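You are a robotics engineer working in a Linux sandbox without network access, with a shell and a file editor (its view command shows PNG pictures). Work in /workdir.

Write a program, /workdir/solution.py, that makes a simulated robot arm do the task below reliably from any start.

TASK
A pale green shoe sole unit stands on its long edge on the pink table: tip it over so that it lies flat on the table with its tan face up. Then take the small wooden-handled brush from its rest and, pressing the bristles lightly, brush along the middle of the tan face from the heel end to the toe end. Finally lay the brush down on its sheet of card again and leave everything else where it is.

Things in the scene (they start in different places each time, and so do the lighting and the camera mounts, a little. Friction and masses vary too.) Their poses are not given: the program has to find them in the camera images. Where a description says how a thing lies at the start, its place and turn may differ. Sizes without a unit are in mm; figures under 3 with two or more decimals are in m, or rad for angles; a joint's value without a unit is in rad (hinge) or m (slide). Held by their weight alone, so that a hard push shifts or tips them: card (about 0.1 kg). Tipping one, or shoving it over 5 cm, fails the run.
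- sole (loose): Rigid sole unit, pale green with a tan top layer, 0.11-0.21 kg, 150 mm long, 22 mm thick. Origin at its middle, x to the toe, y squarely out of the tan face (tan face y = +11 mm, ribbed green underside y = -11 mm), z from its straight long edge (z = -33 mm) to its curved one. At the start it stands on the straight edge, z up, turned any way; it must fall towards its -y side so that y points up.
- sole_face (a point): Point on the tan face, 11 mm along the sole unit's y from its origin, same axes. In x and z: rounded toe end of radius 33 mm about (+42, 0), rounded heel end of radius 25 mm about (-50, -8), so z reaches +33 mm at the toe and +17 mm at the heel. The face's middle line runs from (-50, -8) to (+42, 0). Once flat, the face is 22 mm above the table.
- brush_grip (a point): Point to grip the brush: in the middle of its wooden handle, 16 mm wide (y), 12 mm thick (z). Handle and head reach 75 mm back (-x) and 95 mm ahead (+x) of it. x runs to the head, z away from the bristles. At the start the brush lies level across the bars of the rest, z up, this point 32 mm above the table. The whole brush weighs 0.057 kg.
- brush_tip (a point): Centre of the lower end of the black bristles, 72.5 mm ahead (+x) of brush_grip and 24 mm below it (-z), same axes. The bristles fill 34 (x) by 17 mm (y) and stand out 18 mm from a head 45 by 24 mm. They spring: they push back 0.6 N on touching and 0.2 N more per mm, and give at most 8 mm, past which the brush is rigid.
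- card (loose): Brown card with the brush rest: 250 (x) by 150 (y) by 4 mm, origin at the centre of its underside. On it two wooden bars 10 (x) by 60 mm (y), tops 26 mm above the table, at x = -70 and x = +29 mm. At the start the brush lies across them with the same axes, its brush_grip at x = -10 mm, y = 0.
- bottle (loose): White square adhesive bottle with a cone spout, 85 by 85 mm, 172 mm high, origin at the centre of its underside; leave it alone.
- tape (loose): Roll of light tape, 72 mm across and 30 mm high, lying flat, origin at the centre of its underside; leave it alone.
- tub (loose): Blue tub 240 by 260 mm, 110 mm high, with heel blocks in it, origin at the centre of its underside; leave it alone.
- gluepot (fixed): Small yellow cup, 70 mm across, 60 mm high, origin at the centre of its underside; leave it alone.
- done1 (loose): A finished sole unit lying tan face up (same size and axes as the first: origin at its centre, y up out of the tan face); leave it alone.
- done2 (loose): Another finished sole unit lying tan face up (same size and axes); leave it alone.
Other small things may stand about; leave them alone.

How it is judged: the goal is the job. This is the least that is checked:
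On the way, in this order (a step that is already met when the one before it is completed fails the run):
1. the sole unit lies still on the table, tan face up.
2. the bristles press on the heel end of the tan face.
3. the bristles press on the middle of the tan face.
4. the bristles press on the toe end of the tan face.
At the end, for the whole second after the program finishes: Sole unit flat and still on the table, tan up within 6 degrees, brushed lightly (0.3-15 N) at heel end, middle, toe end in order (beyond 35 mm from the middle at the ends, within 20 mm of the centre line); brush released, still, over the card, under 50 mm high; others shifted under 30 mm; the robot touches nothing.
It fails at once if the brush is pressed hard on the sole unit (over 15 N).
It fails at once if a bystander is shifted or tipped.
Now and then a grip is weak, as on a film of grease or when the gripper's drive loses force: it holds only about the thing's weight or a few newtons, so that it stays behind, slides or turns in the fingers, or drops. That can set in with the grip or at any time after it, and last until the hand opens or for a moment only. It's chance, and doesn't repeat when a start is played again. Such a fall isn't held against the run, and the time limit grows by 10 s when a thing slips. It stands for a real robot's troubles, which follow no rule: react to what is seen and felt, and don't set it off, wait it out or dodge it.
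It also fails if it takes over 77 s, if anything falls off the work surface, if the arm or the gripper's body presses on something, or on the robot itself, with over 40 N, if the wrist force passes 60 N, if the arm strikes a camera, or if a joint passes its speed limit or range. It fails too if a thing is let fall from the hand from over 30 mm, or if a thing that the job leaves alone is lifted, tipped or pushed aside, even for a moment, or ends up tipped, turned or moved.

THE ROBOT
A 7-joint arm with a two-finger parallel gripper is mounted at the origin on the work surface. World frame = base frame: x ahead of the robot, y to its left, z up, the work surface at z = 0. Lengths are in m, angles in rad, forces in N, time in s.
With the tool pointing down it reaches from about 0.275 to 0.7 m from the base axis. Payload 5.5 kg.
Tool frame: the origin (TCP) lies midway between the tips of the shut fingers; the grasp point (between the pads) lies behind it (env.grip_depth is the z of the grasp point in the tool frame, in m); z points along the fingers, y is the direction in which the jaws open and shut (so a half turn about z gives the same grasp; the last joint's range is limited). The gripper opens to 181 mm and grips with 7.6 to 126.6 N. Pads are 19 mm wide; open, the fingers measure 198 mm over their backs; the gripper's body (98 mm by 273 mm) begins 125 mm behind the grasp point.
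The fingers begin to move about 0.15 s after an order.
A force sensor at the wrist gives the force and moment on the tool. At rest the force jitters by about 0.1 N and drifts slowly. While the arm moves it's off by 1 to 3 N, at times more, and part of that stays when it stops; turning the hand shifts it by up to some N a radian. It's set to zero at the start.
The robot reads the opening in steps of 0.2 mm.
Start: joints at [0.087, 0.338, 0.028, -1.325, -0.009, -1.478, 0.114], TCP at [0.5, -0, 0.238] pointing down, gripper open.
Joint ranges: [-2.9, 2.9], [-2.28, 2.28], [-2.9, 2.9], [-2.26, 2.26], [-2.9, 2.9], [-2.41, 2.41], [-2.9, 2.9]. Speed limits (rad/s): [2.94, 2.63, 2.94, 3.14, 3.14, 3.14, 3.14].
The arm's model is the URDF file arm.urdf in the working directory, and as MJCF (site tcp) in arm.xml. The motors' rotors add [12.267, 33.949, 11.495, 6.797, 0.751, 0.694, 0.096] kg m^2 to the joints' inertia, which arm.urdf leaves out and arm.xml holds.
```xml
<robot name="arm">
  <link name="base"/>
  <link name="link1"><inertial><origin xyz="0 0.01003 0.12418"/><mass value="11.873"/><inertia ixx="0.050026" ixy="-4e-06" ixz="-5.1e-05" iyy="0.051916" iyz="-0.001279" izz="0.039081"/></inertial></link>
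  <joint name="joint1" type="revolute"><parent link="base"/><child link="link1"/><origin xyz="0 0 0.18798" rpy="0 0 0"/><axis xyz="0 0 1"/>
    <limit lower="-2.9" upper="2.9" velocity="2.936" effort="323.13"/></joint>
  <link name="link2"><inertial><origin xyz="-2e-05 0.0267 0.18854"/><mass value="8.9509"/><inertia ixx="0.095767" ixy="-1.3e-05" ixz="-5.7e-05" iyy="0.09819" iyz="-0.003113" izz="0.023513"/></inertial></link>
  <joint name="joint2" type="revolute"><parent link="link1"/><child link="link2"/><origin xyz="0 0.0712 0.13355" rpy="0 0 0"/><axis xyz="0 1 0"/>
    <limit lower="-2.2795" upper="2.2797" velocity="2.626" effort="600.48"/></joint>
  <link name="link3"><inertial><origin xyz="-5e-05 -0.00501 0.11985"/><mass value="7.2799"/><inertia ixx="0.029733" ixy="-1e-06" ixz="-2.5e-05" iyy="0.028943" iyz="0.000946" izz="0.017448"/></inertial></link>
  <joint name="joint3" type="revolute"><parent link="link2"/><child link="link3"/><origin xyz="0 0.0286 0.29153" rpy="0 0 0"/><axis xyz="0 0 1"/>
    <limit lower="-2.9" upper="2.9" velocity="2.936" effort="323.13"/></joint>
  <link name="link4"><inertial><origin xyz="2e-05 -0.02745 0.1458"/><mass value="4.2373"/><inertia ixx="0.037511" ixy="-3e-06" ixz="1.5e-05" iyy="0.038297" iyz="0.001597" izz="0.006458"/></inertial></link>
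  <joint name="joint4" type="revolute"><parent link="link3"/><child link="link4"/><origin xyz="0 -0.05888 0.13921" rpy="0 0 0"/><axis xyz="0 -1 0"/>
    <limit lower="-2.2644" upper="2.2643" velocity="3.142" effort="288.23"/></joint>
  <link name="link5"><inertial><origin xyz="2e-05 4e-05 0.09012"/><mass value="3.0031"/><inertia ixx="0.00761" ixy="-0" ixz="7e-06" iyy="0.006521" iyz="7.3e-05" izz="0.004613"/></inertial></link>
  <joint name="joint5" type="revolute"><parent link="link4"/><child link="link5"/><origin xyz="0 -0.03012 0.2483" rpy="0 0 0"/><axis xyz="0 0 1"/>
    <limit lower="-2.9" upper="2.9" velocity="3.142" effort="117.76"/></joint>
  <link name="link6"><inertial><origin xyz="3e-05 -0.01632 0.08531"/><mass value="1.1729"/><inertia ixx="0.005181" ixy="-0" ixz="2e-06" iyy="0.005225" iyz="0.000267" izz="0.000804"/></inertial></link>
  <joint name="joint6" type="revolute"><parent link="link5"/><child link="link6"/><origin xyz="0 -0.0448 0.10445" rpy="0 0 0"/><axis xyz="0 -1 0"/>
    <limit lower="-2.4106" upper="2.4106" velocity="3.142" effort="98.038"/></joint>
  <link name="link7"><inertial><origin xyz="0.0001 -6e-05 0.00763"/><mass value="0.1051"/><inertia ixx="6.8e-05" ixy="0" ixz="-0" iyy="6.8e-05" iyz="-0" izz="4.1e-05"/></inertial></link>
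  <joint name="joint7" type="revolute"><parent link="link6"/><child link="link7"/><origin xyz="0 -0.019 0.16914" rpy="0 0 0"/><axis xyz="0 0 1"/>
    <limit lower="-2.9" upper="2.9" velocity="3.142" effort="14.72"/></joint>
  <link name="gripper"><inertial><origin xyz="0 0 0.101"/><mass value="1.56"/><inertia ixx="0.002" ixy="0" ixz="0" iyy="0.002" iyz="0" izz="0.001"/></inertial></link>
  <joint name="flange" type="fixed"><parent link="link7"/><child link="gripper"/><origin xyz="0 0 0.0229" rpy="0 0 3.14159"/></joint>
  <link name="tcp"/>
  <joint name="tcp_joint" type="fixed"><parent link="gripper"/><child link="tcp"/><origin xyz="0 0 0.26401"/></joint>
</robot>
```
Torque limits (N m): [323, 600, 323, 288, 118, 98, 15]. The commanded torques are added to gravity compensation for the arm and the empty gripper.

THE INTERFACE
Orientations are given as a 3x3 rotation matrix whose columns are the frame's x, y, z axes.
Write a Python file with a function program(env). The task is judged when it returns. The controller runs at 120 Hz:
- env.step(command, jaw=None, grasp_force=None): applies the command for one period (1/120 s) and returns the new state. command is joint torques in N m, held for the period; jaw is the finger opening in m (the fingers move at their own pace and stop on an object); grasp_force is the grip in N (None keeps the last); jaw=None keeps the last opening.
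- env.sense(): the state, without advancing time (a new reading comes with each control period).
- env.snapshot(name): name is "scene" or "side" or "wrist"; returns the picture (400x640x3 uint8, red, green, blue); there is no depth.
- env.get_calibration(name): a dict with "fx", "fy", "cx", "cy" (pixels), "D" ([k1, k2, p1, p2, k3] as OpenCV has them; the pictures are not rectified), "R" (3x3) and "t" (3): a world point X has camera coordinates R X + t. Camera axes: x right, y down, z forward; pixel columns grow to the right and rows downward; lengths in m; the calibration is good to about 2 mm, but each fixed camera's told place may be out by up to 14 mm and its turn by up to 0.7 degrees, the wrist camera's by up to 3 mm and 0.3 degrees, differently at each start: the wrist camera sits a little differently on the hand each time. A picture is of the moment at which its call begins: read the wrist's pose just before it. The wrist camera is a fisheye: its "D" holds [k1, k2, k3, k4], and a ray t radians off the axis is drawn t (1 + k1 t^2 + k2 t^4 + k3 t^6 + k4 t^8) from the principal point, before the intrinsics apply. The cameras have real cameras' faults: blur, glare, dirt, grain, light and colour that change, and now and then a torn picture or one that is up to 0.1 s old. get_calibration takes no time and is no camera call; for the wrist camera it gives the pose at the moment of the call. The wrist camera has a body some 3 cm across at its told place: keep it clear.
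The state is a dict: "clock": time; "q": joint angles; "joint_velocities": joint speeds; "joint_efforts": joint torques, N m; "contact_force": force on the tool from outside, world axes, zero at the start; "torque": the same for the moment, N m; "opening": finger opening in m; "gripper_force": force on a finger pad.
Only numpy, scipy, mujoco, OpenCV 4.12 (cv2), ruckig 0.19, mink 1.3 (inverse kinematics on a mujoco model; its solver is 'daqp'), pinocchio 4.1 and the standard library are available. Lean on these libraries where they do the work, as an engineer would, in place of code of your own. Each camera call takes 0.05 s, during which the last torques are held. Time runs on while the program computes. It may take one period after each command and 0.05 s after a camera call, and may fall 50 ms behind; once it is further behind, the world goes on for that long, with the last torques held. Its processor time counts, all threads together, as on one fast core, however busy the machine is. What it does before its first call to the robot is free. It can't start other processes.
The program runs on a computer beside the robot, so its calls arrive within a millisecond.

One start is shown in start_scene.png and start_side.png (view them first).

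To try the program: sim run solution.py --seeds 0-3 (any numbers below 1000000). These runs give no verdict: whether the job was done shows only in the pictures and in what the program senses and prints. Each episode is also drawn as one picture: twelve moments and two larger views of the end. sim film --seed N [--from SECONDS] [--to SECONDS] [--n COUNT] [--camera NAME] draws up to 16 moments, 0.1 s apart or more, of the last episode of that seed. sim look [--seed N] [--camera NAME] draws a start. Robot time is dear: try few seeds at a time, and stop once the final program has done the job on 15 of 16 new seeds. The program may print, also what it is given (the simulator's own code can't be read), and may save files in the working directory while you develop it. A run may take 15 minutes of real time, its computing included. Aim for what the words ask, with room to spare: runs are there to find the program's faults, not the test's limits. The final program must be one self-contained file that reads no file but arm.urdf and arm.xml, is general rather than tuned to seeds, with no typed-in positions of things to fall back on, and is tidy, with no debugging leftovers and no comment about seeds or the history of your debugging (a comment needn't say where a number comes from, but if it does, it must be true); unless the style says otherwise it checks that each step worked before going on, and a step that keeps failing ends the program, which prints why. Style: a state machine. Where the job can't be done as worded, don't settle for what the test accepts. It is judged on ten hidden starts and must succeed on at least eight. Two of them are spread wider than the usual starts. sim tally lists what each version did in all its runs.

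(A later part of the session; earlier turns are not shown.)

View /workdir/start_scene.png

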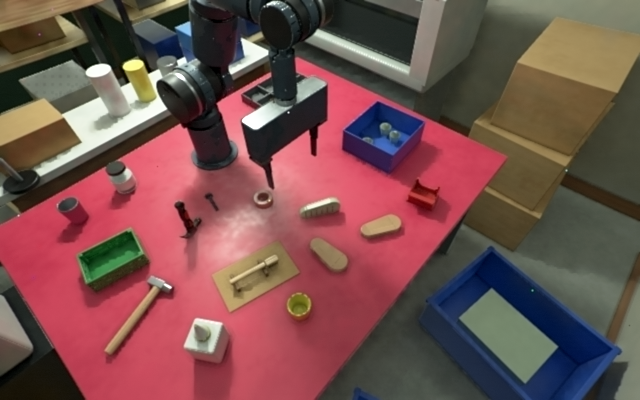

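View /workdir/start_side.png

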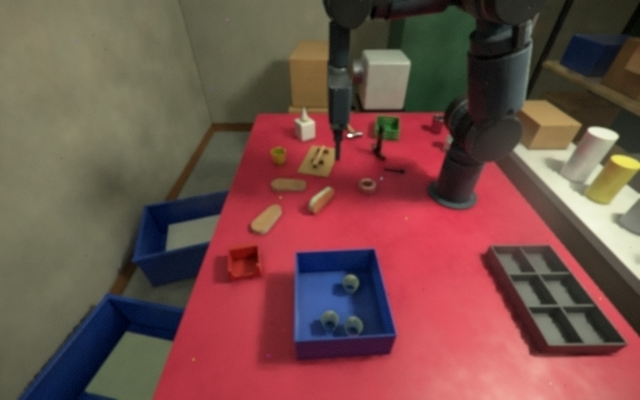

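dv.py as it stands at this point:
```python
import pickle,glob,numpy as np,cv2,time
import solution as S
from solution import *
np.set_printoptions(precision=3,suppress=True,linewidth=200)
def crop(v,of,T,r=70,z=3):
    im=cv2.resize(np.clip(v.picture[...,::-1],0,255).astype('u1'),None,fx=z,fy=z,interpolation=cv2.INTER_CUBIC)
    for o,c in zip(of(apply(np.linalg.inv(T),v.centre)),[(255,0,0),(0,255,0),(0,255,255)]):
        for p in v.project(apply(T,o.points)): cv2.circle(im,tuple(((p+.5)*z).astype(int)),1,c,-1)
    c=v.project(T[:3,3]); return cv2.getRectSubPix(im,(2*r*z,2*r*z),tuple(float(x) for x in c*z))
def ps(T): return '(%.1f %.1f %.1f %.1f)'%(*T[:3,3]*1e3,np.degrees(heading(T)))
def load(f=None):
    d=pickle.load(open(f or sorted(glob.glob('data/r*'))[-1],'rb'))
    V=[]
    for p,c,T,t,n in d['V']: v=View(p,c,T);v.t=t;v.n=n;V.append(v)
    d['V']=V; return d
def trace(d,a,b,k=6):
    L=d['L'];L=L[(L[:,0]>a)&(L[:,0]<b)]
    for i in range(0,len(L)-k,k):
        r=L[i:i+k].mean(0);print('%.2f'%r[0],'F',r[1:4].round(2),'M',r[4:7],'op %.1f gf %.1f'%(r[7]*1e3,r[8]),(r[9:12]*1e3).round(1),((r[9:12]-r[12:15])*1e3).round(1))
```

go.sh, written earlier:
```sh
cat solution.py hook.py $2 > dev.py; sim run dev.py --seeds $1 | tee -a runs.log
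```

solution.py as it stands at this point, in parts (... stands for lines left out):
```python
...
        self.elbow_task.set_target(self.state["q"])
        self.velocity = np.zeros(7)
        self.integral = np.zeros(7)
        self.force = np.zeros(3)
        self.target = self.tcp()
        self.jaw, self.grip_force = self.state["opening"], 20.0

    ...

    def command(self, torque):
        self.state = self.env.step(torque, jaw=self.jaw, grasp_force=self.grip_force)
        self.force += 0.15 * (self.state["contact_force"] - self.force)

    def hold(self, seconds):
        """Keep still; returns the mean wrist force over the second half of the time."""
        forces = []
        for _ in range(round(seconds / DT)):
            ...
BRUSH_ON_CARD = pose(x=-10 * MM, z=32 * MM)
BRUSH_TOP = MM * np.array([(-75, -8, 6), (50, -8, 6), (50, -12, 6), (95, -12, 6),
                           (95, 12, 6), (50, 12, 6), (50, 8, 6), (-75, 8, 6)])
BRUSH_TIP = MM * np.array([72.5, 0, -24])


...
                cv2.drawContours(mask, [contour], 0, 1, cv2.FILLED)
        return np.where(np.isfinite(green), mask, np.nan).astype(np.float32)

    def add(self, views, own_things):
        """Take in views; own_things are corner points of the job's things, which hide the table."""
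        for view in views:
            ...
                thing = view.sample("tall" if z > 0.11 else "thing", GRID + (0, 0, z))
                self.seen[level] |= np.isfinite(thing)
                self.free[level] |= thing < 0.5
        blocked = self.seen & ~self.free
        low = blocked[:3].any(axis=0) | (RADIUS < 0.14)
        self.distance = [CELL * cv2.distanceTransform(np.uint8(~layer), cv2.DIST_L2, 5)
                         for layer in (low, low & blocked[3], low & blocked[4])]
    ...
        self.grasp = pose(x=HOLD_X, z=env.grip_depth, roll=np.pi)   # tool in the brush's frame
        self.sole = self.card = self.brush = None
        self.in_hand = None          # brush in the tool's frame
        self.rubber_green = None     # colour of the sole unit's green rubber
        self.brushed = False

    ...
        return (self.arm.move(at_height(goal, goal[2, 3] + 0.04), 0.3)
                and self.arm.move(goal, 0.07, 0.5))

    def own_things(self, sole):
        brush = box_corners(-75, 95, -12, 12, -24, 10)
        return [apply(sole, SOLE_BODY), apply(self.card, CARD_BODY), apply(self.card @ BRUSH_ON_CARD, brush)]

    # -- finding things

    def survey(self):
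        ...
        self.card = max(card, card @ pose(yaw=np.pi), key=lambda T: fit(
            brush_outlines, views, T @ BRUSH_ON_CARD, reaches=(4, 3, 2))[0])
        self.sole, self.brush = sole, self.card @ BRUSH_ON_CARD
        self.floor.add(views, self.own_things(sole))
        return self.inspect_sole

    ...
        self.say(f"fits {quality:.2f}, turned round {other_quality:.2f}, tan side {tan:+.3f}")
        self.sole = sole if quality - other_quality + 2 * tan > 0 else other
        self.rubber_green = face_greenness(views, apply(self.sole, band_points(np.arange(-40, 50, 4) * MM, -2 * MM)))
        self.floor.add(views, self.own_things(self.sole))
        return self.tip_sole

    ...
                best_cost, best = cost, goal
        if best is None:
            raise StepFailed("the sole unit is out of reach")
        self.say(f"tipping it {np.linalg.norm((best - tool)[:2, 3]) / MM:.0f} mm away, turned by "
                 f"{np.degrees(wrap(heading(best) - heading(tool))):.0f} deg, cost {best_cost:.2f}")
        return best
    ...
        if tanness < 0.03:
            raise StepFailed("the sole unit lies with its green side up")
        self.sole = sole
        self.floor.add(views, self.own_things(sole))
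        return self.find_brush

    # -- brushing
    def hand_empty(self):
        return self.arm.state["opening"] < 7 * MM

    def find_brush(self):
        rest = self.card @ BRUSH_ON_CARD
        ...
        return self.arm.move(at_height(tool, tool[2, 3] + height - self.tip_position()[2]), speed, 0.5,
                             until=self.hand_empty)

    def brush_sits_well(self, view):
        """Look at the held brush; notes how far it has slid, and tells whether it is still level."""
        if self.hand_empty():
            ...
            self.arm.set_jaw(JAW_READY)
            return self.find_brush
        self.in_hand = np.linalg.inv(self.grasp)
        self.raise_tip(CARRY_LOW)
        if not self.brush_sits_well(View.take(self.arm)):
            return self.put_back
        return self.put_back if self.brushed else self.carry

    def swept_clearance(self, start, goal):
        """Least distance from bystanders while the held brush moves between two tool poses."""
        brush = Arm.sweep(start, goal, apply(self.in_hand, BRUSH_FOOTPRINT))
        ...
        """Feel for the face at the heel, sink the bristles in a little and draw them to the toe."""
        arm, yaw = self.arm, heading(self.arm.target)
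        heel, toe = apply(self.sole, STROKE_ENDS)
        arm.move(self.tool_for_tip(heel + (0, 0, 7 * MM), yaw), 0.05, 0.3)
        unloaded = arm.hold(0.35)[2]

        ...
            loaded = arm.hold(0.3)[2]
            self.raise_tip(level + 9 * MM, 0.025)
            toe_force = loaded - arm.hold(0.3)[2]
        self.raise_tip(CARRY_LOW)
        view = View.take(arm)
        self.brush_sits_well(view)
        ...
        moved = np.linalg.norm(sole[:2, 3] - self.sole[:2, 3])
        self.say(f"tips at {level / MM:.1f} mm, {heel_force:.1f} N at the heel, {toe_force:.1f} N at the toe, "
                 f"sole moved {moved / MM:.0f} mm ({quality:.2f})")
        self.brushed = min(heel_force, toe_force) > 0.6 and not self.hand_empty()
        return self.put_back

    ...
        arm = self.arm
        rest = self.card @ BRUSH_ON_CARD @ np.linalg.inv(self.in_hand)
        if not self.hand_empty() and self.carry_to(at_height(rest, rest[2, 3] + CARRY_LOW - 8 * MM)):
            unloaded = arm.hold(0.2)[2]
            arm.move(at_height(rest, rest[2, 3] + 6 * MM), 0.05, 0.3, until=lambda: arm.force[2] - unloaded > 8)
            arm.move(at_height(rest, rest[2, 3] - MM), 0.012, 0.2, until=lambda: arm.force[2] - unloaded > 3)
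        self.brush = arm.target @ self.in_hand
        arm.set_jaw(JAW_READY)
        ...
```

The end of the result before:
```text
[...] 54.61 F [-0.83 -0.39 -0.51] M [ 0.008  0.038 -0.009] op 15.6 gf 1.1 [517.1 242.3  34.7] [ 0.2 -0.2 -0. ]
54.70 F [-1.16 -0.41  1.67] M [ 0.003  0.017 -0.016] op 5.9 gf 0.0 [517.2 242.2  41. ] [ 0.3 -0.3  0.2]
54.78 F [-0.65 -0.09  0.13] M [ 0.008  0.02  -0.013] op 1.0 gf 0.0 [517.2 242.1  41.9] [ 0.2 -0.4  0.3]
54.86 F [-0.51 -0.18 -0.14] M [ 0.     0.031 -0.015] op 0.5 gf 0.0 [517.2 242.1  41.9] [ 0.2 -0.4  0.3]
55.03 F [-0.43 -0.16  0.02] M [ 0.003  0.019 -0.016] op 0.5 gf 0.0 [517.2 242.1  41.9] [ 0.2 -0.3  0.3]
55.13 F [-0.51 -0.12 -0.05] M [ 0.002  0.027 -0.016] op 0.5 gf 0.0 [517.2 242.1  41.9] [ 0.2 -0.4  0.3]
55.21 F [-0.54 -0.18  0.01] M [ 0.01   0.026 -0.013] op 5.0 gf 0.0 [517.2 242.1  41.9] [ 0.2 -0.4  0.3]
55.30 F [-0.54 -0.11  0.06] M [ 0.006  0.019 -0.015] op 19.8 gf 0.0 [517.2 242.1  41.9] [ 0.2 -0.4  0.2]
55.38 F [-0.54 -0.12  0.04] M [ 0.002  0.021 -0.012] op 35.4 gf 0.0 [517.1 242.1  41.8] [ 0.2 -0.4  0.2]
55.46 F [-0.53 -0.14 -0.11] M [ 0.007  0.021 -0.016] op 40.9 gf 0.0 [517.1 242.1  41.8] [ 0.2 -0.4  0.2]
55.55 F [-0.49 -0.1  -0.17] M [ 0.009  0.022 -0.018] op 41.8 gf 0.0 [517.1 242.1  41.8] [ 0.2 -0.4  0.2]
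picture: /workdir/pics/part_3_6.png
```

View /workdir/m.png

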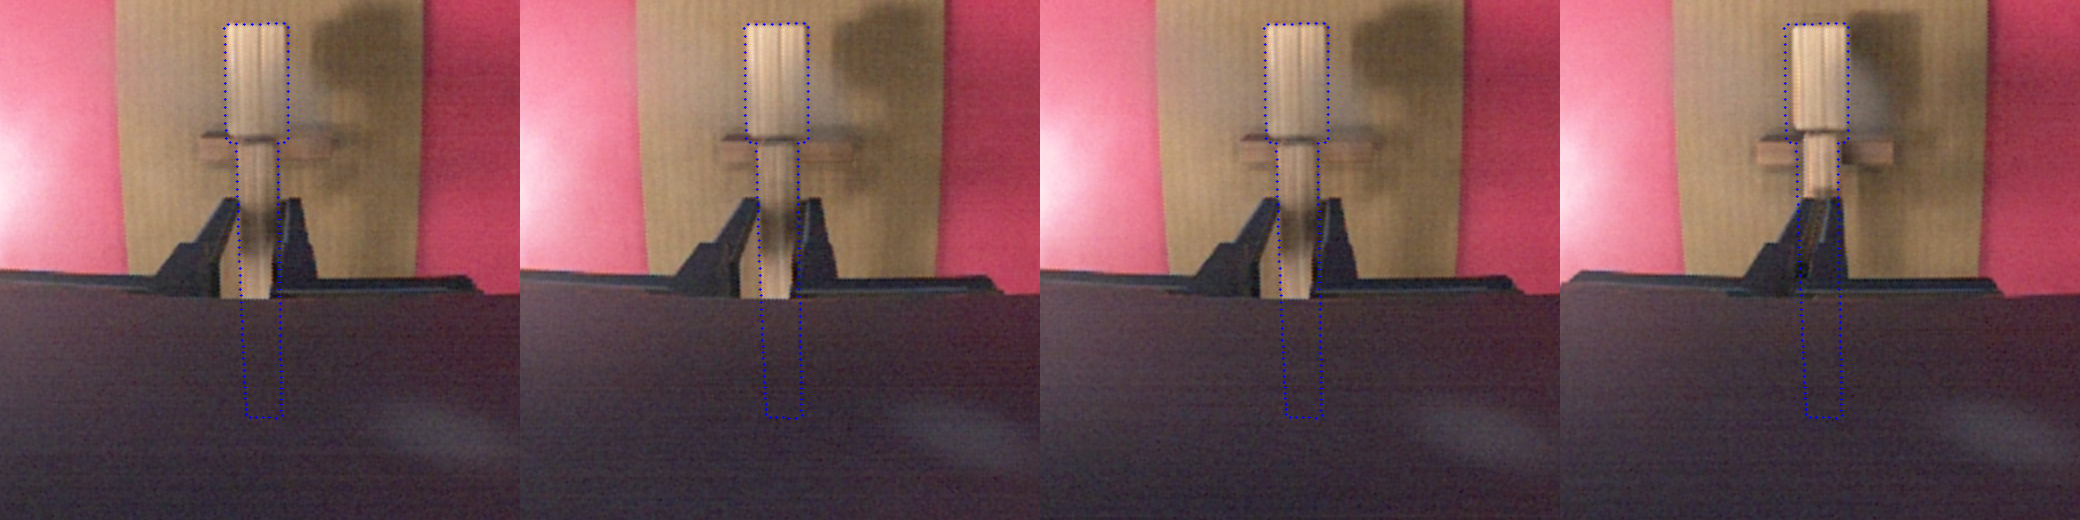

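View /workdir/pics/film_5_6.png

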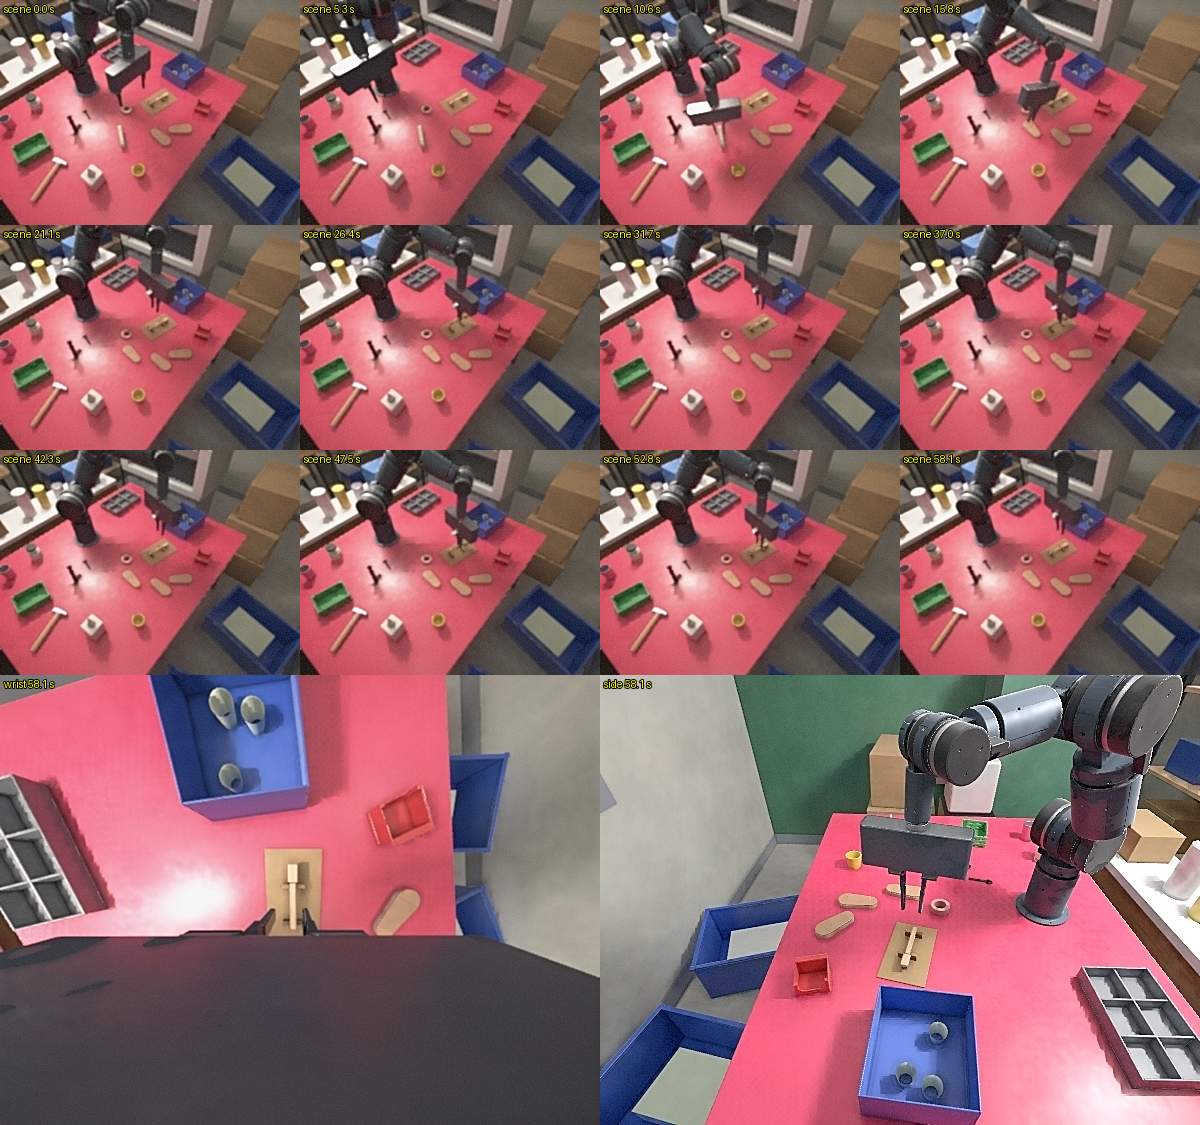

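```bash
cd /workdir; cat > ed.py <<'E'
s=open('solution.py').read()
def rep(a,b):
    global s
    assert s.count(a)==1,(s.count(a),a)
    s=s.replace(a,b)
def between(a,b,new):
    global s
    i=s.index(a);j=s.index(b,i); s=s[:i]+new+s[j:]
def save(): open('solution.py','w').write(s)
E
python3 - <<'E'
from ed import *
between("    def add(self, views, own_things)",'            blue = ','''    def add(self, views, card, sole):
        """Take in views; the card and the sole unit, at the given poses, are no bystanders."""
        own = (apply(card, CARD_BODY), apply(card @ BRUSH_ON_CARD, BRUSH_BODY), apply(sole, SOLE_BODY))
        for view in views:
            mask = self.not_table(view)
            outlines = [cv2.convexHull(np.int32(view.project(corners).round())) for corners in own]
            cv2.polylines(mask, outlines, True, np.nan, 9)
            for outline, value in zip(outlines, (0.0, 0.0, np.nan)):   # the sole unit hides what is behind it
                cv2.fillConvexPoly(mask, outline, value)
''')
rep("        blocked = self.seen & ~self.free\n",'''        in_sole = apply(np.linalg.inv(sole), GRID + (0, 0, sole[2, 3]))
        self.free |= (abs(in_sole) < MM * np.array([70, 14, 25])).all(axis=-1)
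        blocked = self.seen & ~self.free
''')
rep("BRUSH_TIP = ","BRUSH_BODY = box_corners(-75, 95, -12, 12, -24, 8)\nBRUSH_TIP = ")
between("    def own_things","    # -- finding","")
import ed
ed.s=ed.s.replace("self.own_things(sole)","self.card, sole").replace("self.own_things(self.sole)","self.card, self.sole")
rep('''        self.force = np.zeros(3)
''','''        self.force, self.moment = np.zeros(3), np.zeros(3)   # smoothed wrist readings
''')
rep('''        self.force += 0.15 * (self.state["contact_force"] - self.force)
''','''        self.force += 0.2 * (self.state["contact_force"] - self.force)
        self.moment += 0.2 * (self.state["torque"] - self.moment)
''')
between('''        """Keep still; returns the mean''',"    def park",'''        """Keep still; returns the mean wrist force and moment over the second half of the time."""
        readings = []
        for _ in range(round(seconds / DT)):
            self.tick()
            readings.append((self.state["contact_force"], self.state["torque"]))
        return np.mean(readings[len(readings) // 2:], axis=0)

''')
between("    def brush_sits_well","    def swept_clearance",'''    def held_brush_offset(self, view):
        """How the brush appears in the fingers: (fit quality, slide forwards, droop of the head)."""
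        nominal = view.tcp @ np.linalg.inv(self.grasp)
        starts = [nominal @ pose(x=HOLD_X, pitch=droop) @ pose(x=slide - HOLD_X)
                  for droop in (0, -0.4, 0.4) for slide in (0, -0.012, 0.012)]
        quality, brush = best_fit(brush_outlines, [view], starts, free=IN_FINGERS, reaches=(6, 4, 3, 2),
                                  in_sight=0.3)
        offset = np.linalg.inv(nominal) @ brush
        return np.array([quality, apply(offset, [HOLD_X, 0, 0])[0] - HOLD_X, -np.arcsin(offset[2, 0])])

    def brush_sits_well(self, view):
        """Compare the held brush with how it looked when gripped, and note how far it has slid."""
        if self.hand_empty():
            return False
        quality, slide, droop = self.held_brush_offset(view) - (0, *self.as_gripped[1:])
        self.say(f"held brush fits {quality:.2f}, slid {slide / MM:+.1f} mm, droops {np.degrees(droop):+.0f} deg")
        if quality < 0.35:
            return False
        self.in_hand = np.linalg.inv(self.grasp) @ pose(x=slide)
        return abs(slide) < 10 * MM and abs(droop) < 0.2

    def pick_brush(self):
        tool = self.brush @ self.grasp
        if not self.descend(tool) or abs(self.arm.set_jaw(0.0, 25.0) - 16 * MM) > 3 * MM:
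            self.arm.set_jaw(JAW_READY)
            return self.find_brush
        self.in_hand = np.linalg.inv(self.grasp)
        self.as_gripped = self.held_brush_offset(View.take(self.arm))
        self.raise_tip(CARRY_LOW)
        if not self.brush_sits_well(View.take(self.arm)):
            return self.put_back
        return self.put_back if self.brushed else self.carry

''')
rep('''        self.rubber_green = None ''','''        self.as_gripped = None       # how the brush looked in the fingers before it was lifted
        self.rubber_green = None ''')
between("        arm.move(self.tool_for_tip(heel + (0, 0, 7 * MM)","        self.raise_tip(CARRY_LOW)\n        view",'''        force, moment = arm.hold(0.25)

        def pressing(limit):
            return lambda: arm.force[2] - force[2] > limit or self.hand_empty()

        def touching():
            return pressing(1.0)() or np.linalg.norm((arm.moment - moment)[:2]) > 0.03

        touched = not arm.move(self.tool_for_tip(heel - (0, 0, 7 * MM), yaw), 0.012, 0.04, until=touching)
        level = self.tip_position()[2] - PRESS_DEPTH
        heel_force = toe_force = 0.0
        if touched and not self.hand_empty():
            arm.move(at_height(arm.target, arm.target[2, 3] - PRESS_DEPTH), 0.01, 0.1, until=pressing(4.0))
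            heel_force = arm.hold(0.3)[0, 2] - force[2]
        if heel_force > 0.4 and arm.move(self.tool_for_tip([*toe[:2], level], yaw), 0.05, 0.15,
                                         until=pressing(6.0)):
            loaded = arm.hold(0.3)[0, 2]
            self.raise_tip(level + 9 * MM, 0.015)
            toe_force = loaded - arm.hold(0.3)[0, 2]
''')
rep("min(heel_force, toe_force) > 0.6","min(heel_force, toe_force) > 0.4")
rep("arm.hold(0.2)[2]","arm.hold(0.2)[0, 2]")
rep("rest[2, 3] - MM), 0.012, 0.2","rest[2, 3] + 0.6 * MM), 0.01, 0.2")
save()
E
cat >> dv.py <<'E'
def mapimg(d,z=2):
    f=d['floor']; im=np.stack([np.clip(140+f[0]*3000,0,255)]*3,-1).astype('u1')
    im[f[0]==0]=(90,90,90); im[f[1]==0]=(255,0,0); im[f[2]==0]=(0,0,255)
    im=cv2.resize(im,None,fx=z,fy=z,interpolation=0)
    px=lambda P:np.int32((P[:,[1,0]]-GRID[0,0,[1,0]])/CELL*z+z/2)
    for s in d['S']:
        if s[2] is not None and ('tipping it' in s[1] or 'find_brush'==s[1]): cv2.polylines(im,[cv2.convexHull(px(apply(s[2],SOLE_BODY)))],True,(0,160,0))
    cv2.polylines(im,[px(apply(d['S'][-1][3],CARD_TOP))],True,(0,128,200))
    L=d['L'];
    for p in px(L[L[:,11]<.07][:,9:12]): im[p[1],p[0]]=(200,0,200)
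    return im[::-1,::-1].copy()
E
sh go.sh 50; python3 -c "
from dv import *
d=load();cv2.imwrite('m.png',mapimg(d))
t=[s[0] for s in d['S'] if s[1]=='stroke'][0];trace(d,t,t+7,10)"
```

View /workdir/m.png

```text
seed 50: ran (49.88 s, 1.39 s of it while the program computed)
  peaks (forces smoothed over 0.04 s; joint_speed as a share of its limit): {'wrist_N': 8.45, 'joint_speed': 0.64}
  printed:
    data/r22080844.pkl
      0.0 s  survey
      5.3 s  card fits 0.81, standing sole unit 0.71
      5.4 s  inspect_sole
      9.2 s  fits 0.73, turned round 0.49, tan side +0.120
      9.2 s  tip_sole
      9.5 s  tipping it 141 mm away, turned by 60 deg, cost 0.39
     17.9 s  check_sole
     20.9 s  flat sole unit fits 0.82, redder than its rubber by 0.29
     21.0 s  find_brush
     23.3 s  brush on its rest fits 0.90
     23.3 s  pick_brush
     27.6 s  held brush fits 0.77, slid -0.8 mm, droops -0 deg
     27.6 s  carry
     32.6 s  held brush fits 0.90, slid +0.7 mm, droops -7 deg
     32.6 s  stroke
     40.0 s  held brush fits 0.81, slid +1.6 mm, droops +6 deg
     40.0 s  tips at 18.5 mm, 1.3 N at the heel, 1.4 N at the toe, sole moved 0 mm (0.86)
     40.0 s  put_back
     46.2 s  find_brush
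     48.4 s  brush on its rest fits 0.90
     48.4 s  done
seed 50 drawn, picture: /workdir/pics/film_6_50.png
1 run
32.70 F [ 0.67 -0.38 -0.51] M [-0.024 -0.023  0.041] op 15.8 gf 25.0 [520.3 245.5  48.6] [-0.   0.2  0.1]
32.78 F [ 0.63 -0.3  -0.4 ] M [-0.019 -0.019  0.034] op 15.8 gf 25.0 [520.3 245.5  48.6] [-0.   0.2  0.1]
32.86 F [ 0.71 -0.47 -0.5 ] M [-0.026 -0.019  0.039] op 15.8 gf 25.0 [520.2 245.5  48.6] [-0.   0.2  0.1]
32.95 F [ 0.6  -0.46 -0.53] M [-0.021 -0.026  0.036] op 15.8 gf 25.0 [520.3 245.5  48.6] [-0.   0.2  0.1]
33.03 F [ 0.64 -0.33 -0.27] M [-0.019 -0.03   0.037] op 15.8 gf 25.0 [520.2 245.5  48.5] [-0.1  0.2  0.2]
33.11 F [ 0.65 -0.26 -0.45] M [-0.022 -0.02   0.04 ] op 15.8 gf 25.0 [520.1 245.5  48. ] [-0.2  0.1 -0. ]
33.20 F [ 0.54 -0.33 -0.19] M [-0.027 -0.022  0.042] op 15.8 gf 25.0 [520.1 245.5  47.3] [-0.2  0.2 -0.1]
33.28 F [ 0.52 -0.28 -0.13] M [-0.026 -0.025  0.042] op 15.8 gf 25.0 [520.2 245.6  46.5] [-0.2  0.2 -0.1]
33.36 F [ 0.41 -0.36 -0.26] M [-0.039 -0.022  0.041] op 15.8 gf 25.0 [520.2 245.5  45.5] [-0.2  0.3 -0.1]
33.45 F [ 0.65 -0.42 -0.3 ] M [-0.032 -0.021  0.039] op 15.8 gf 25.0 [520.3 245.5  44.5] [-0.2  0.2 -0.1]
33.53 F [ 0.76 -0.51 -0.27] M [-0.032 -0.027  0.043] op 15.8 gf 25.0 [520.4 245.4  43.6] [-0.2  0.3 -0. ]
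33.61 F [ 0.43 -0.44 -0.23] M [-0.029 -0.027  0.042] op 15.8 gf 25.0 [520.4 245.4  42.6] [-0.2  0.2 -0. ]
33.70 F [ 0.43 -0.18 -0.22] M [-0.026 -0.022  0.043] op 15.8 gf 25.0 [520.5 245.3  41.6] [-0.2  0.3 -0.1]
33.78 F [ 0.37 -0.33 -0.37] M [-0.021 -0.018  0.039] op 15.8 gf 25.0 [520.5 245.3  40.6] [-0.2  0.3 -0.1]
33.86 F [ 0.71 -0.38 -0.66] M [-0.034 -0.024  0.037] op 15.8 gf 25.0 [520.6 245.3  39.6] [-0.2  0.3 -0. ]
33.95 F [ 0.57 -0.02 -0.42] M [-0.013 -0.015  0.031] op 15.8 gf 25.0 [520.6 245.2  38.6] [-0.2  0.2 -0. ]
34.03 F [ 1.05 -0.45 -0.5 ] M [-0.029 -0.023  0.037] op 15.8 gf 25.0 [520.8 244.9  37.6] [0. 0. 0.]
34.11 F [ 0.82 -0.33 -0.38] M [-0.026 -0.021  0.037] op 15.8 gf 25.0 [520.9 244.8  36.6] [ 0. -0.  0.]
34.20 F [ 0.75 -0.35 -0.63] M [-0.02  -0.026  0.039] op 15.8 gf 25.0 [520.9 244.8  35.6] [-0.  0. -0.]
34.28 F [ 0.67 -0.41 -0.09] M [-0.024 -0.015  0.041] op 15.8 gf 25.0 [521.  244.8  34.6] [-0.  0. -0.]
34.36 F [ 0.61 -0.55  0.2 ] M [-0.001  0.007  0.041] op 15.8 gf 25.0 [521.  244.8  34. ] [-0.  0. -0.]
34.45 F [ 0.71 -0.48  0.59] M [-0.001  0.01   0.044] op 15.8 gf 25.0 [521.  244.8  33.9] [-0.   0.1  0.1]
34.53 F [ 0.78 -0.51  0.51] M [-0.026 -0.033  0.034] op 15.8 gf 25.0 [521.  244.8  33.2] [0.  0.1 0. ]
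34.61 F [ 0.72 -0.44  0.81] M [-0.036 -0.027  0.036] op 15.8 gf 25.0 [521.  244.8  32.4] [-0.   0.1 -0. ]
34.70 F [ 0.82 -0.35  0.63] M [-0.048 -0.008  0.044] op 15.8 gf 25.0 [521.  244.8  31.6] [-0.1  0.1 -0. ]
34.78 F [ 0.49 -0.61  0.88] M [-0.045  0.044  0.048] op 15.8 gf 25.0 [521.  244.8  31.1] [-0.   0.1  0. ]
34.86 F [ 0.43 -0.61  0.84] M [-0.032  0.063  0.047] op 15.8 gf 25.0 [521.  244.9  31.1] [-0.   0.1  0.1]
34.95 F [ 0.49 -0.58  0.99] M [-0.027  0.068  0.05 ] op 15.8 gf 25.0 [521.  244.9  31.1] [-0.   0.1  0.1]
35.03 F [ 0.47 -0.51  0.91] M [-0.009  0.075  0.046] op 15.8 gf 25.0 [521.  244.9  31.1] [-0.   0.1  0.1]
35.11 F [ 0.45 -0.16  0.92] M [0.074 0.066 0.04 ] op 15.8 gf 25.0 [521.  244.8  31.1] [-0.   0.1  0.1]
35.20 F [ 0.65 -0.18  1.07] M [0.063 0.019 0.036] op 15.8 gf 25.0 [521.  244.8  31.1] [0.  0.  0.1]
35.28 F [ 0.51 -0.07  1.17] M [0.084 0.005 0.029] op 15.8 gf 25.0 [520.7 244.4  30.8] [-0.1 -0.1 -0.2]
35.36 F [ 0.9  -0.43  1.38] M [ 0.1   -0.042  0.036] op 15.8 gf 25.0 [520.3 243.7  30.7] [ 0.  -0.1 -0.3]
35.45 F [ 0.65 -0.59  1.05] M [ 0.097 -0.039  0.031] op 15.8 gf 25.0 [519.  242.2  30.8] [ 0.  -0.1 -0.2]
35.53 F [ 0.8  -0.26  1.32] M [ 0.089 -0.037  0.029] op 15.8 gf 25.0 [517.1 239.9  30.9] [ 0.1 -0.1 -0.1]
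35.61 F [ 1.27 -0.15  1.15] M [ 0.084 -0.022  0.027] op 15.8 gf 25.0 [514.6 237.   31. ] [ 0.  -0.1 -0. ]
35.70 F [1.51 0.18 0.67] M [ 0.074 -0.024  0.031] op 15.8 gf 25.0 [512.  233.8  31. ] [ 0.1 -0.2 -0. ]
35.78 F [ 1.58 -0.14  1.03] M [ 0.081 -0.021  0.029] op 15.8 gf 25.0 [509.3 230.5  31. ] [ 0.1 -0.2  0. ]
35.86 F [ 1.52 -0.29  0.27] M [ 0.072 -0.025  0.034] op 15.8 gf 25.0 [506.7 227.3  31. ] [ 0.1 -0.2  0. ]
35.95 F [1.08 0.23 0.65] M [ 0.079 -0.02   0.028] op 15.8 gf 25.0 [504.  224.1  31. ] [ 0.1 -0.2  0. ]
36.03 F [ 0.43 -0.02  1.02] M [ 0.078 -0.017  0.036] op 15.8 gf 25.0 [501.4 220.9  31. ] [ 0.2 -0.3  0. ]
36.11 F [0.99 0.26 1.26] M [ 0.077 -0.023  0.033] op 15.8 gf 25.0 [498.7 217.6  31. ] [ 0.2 -0.3  0.1]
36.20 F [ 1.26 -0.26  1.02] M [ 0.072 -0.024  0.035] op 15.8 gf 25.0 [496.1 214.4  31. ] [ 0.2 -0.4  0.1]
36.28 F [ 0.61 -0.15  0.3 ] M [ 0.083 -0.019  0.032] op 15.8 gf 25.0 [493.4 211.2  31.1] [ 0.2 -0.4  0.1]
36.36 F [0.9  0.14 0.99] M [ 0.081 -0.025  0.029] op 15.8 gf 25.0 [490.7 207.9  31.1] [ 0.3 -0.4  0.1]
36.45 F [ 0.63 -0.42  0.9 ] M [ 0.075 -0.021  0.03 ] op 15.8 gf 25.0 [488.1 204.7  31.1] [ 0.3 -0.5  0.1]
36.53 F [ 0.41 -0.18  0.8 ] M [ 0.086 -0.016  0.03 ] op 15.8 gf 25.0 [485.4 201.5  31.1] [ 0.3 -0.5  0.1]
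36.61 F [ 0.57 -0.36  0.75] M [ 0.087 -0.016  0.03 ] op 15.8 gf 25.0 [482.8 198.2  31.1] [ 0.3 -0.6  0.1]
36.70 F [ 1.   -0.32  0.84] M [ 0.075 -0.021  0.034] op 15.8 gf 25.0 [480.1 195.   31.1] [ 0.4 -0.6  0.1]
36.78 F [1.16 0.19 0.87] M [ 0.07  -0.036  0.033] op 15.8 gf 25.0 [477.4 191.9  31.1] [ 0.3 -0.5  0.1]
36.86 F [1.14 0.44 1.17] M [ 0.081 -0.036  0.037] op 15.8 gf 25.0 [474.5 189.   31. ] [ 0.1 -0.2  0. ]
36.95 F [0.63 0.17 1.31] M [ 0.083 -0.027  0.037] op 15.8 gf 25.0 [471.7 186.   31. ] [ 0.  -0.1  0. ]
37.03 F [0.75 0.43 0.75] M [ 0.079 -0.025  0.033] op 15.8 gf 25.0 [469.  182.8  31. ] [ 0.  -0.1  0. ]
37.11 F [0.9  0.06 1.01] M [ 0.083 -0.02   0.028] op 15.8 gf 25.0 [466.3 179.6  31. ] [ 0.  -0.1 -0. ]
37.20 F [ 1.16 -0.55  1.42] M [ 0.071 -0.027  0.034] op 15.8 gf 25.0 [463.7 176.4  31. ] [ 0.1 -0.1  0. ]
37.28 F [0.85 0.17 1.17] M [ 0.083 -0.031  0.032] op 15.8 gf 25.0 [461.1 173.2  31. ] [ 0.1 -0.1  0. ]
37.36 F [1.09 0.29 0.8 ] M [ 0.064 -0.028  0.032] op 15.8 gf 25.0 [458.4 169.9  31. ] [ 0.1 -0.2  0. ]
37.45 F [ 1.01 -0.06  0.38] M [ 0.079 -0.02   0.027] op 15.8 gf 25.0 [455.6 166.9  31. ] [-0.  0.  0.]
37.53 F [0.65 0.33 0.86] M [ 0.064 -0.009  0.031] op 15.8 gf 25.0 [453.1 164.   31. ] [-0.  0.  0.]
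37.61 F [ 0.84 -0.19  1.15] M [ 0.056 -0.     0.034] op 15.8 gf 25.0 [451.  161.5  31. ] [-0. -0.  0.]
37.70 F [ 0.74 -0.11  1.  ] M [ 0.062 -0.008  0.036] op 15.8 gf 25.0 [449.6 159.8  31. ] [-0. -0.  0.]
37.78 F [ 0.76 -0.    0.77] M [ 0.061 -0.011  0.028] op 15.8 gf 25.0 [448.9 158.9  31. ] [-0.  -0.1  0. ]
37.86 F [ 0.84 -0.19  0.78] M [ 0.048 -0.03   0.025] op 15.8 gf 25.0 [448.6 158.7  31. ] [-0. -0. -0.]
37.95 F [ 0.88 -0.15  0.84] M [ 0.044 -0.028  0.034] op 15.8 gf 25.0 [448.6 158.6  31. ] [-0. -0. -0.]
38.03 F [ 0.85 -0.18  0.85] M [ 0.047 -0.027  0.028] op 15.8 gf 25.0 [448.6 158.7  31. ] [-0. -0. -0.]
38.11 F [ 0.9  -0.24  0.86] M [ 0.015 -0.033  0.032] op 15.8 gf 25.0 [448.6 158.7  31. ] [-0.  0. -0.]
38.20 F [ 0.88 -0.43  0.79] M [-0.027 -0.018  0.046] op 15.8 gf 25.0 [448.6 158.7  31. ] [-0.   0.1 -0. ]
38.28 F [ 0.77 -0.39  0.54] M [0.01  0.046 0.046] op 15.8 gf 25.0 [448.7 158.8  31.3] [ 0.1  0.1 -0.1]
38.36 F [ 0.98 -0.49  0.69] M [0.073 0.017 0.035] op 15.8 gf 25.0 [448.8 158.8  32.4] [ 0.1  0.1 -0.1]
38.45 F [ 0.66 -0.07  0.61] M [ 0.045 -0.005  0.042] op 15.8 gf 25.0 [448.7 158.7  33.7] [ 0.1  0.1 -0. ]
38.53 F [ 0.44 -0.09 -0.34] M [ 0.001 -0.024  0.041] op 15.8 gf 25.0 [448.7 158.7  34.9] [ 0.1  0.  -0. ]
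38.61 F [ 0.73 -0.31 -0.8 ] M [-0.02  -0.031  0.04 ] op 15.8 gf 25.0 [448.7 158.6  36.2] [ 0.  -0.1 -0. ]
38.70 F [ 1.01 -0.11 -0.46] M [-0.015 -0.032  0.044] op 15.8 gf 25.0 [448.7 158.6  37.4] [ 0.1 -0.1  0. ]
38.78 F [ 1.05  0.02 -0.66] M [-0.016 -0.03   0.045] op 15.8 gf 25.0 [448.8 158.5  38.7] [ 0.1 -0.2  0. ]
38.86 F [ 0.89 -0.38  0.05] M [-0.015 -0.026  0.042] op 15.8 gf 25.0 [448.8 158.5  39.8] [ 0.1 -0.2  0.1]
38.95 F [ 0.81 -0.38 -0.61] M [-0.016 -0.031  0.039] op 15.8 gf 25.0 [448.8 158.5  40. ] [ 0.1 -0.2  0. ]
39.03 F [ 0.75 -0.33 -0.52] M [-0.019 -0.03   0.046] op 15.8 gf 25.0 [448.8 158.5  40. ] [ 0.1 -0.2  0. ]
39.11 F [ 0.75 -0.31 -0.57] M [-0.012 -0.029  0.043] op 15.8 gf 25.0 [448.8 158.5  40. ] [ 0.1 -0.2  0. ]
39.20 F [ 0.82 -0.39 -0.59] M [-0.023 -0.029  0.041] op 15.8 gf 25.0 [448.8 158.5  40. ] [ 0.1 -0.2  0. ]
39.28 F [ 0.87 -0.33 -0.91] M [-0.018 -0.027  0.045] op 15.8 gf 25.0 [448.6 158.7  40. ] [-0.1  0.1 -0.1]
39.36 F [ 1.1  -0.16 -0.72] M [-0.013 -0.037  0.04 ] op 15.8 gf 25.0 [448.5 159.1  41.3] [-0.2  0.4 -0.1]
39.45 F [ 1.05 -0.47 -0.58] M [-0.012 -0.02   0.041] op 15.8 gf 25.0 [448.4 159.2  44.2] [-0.3  0.6 -0. ]
```

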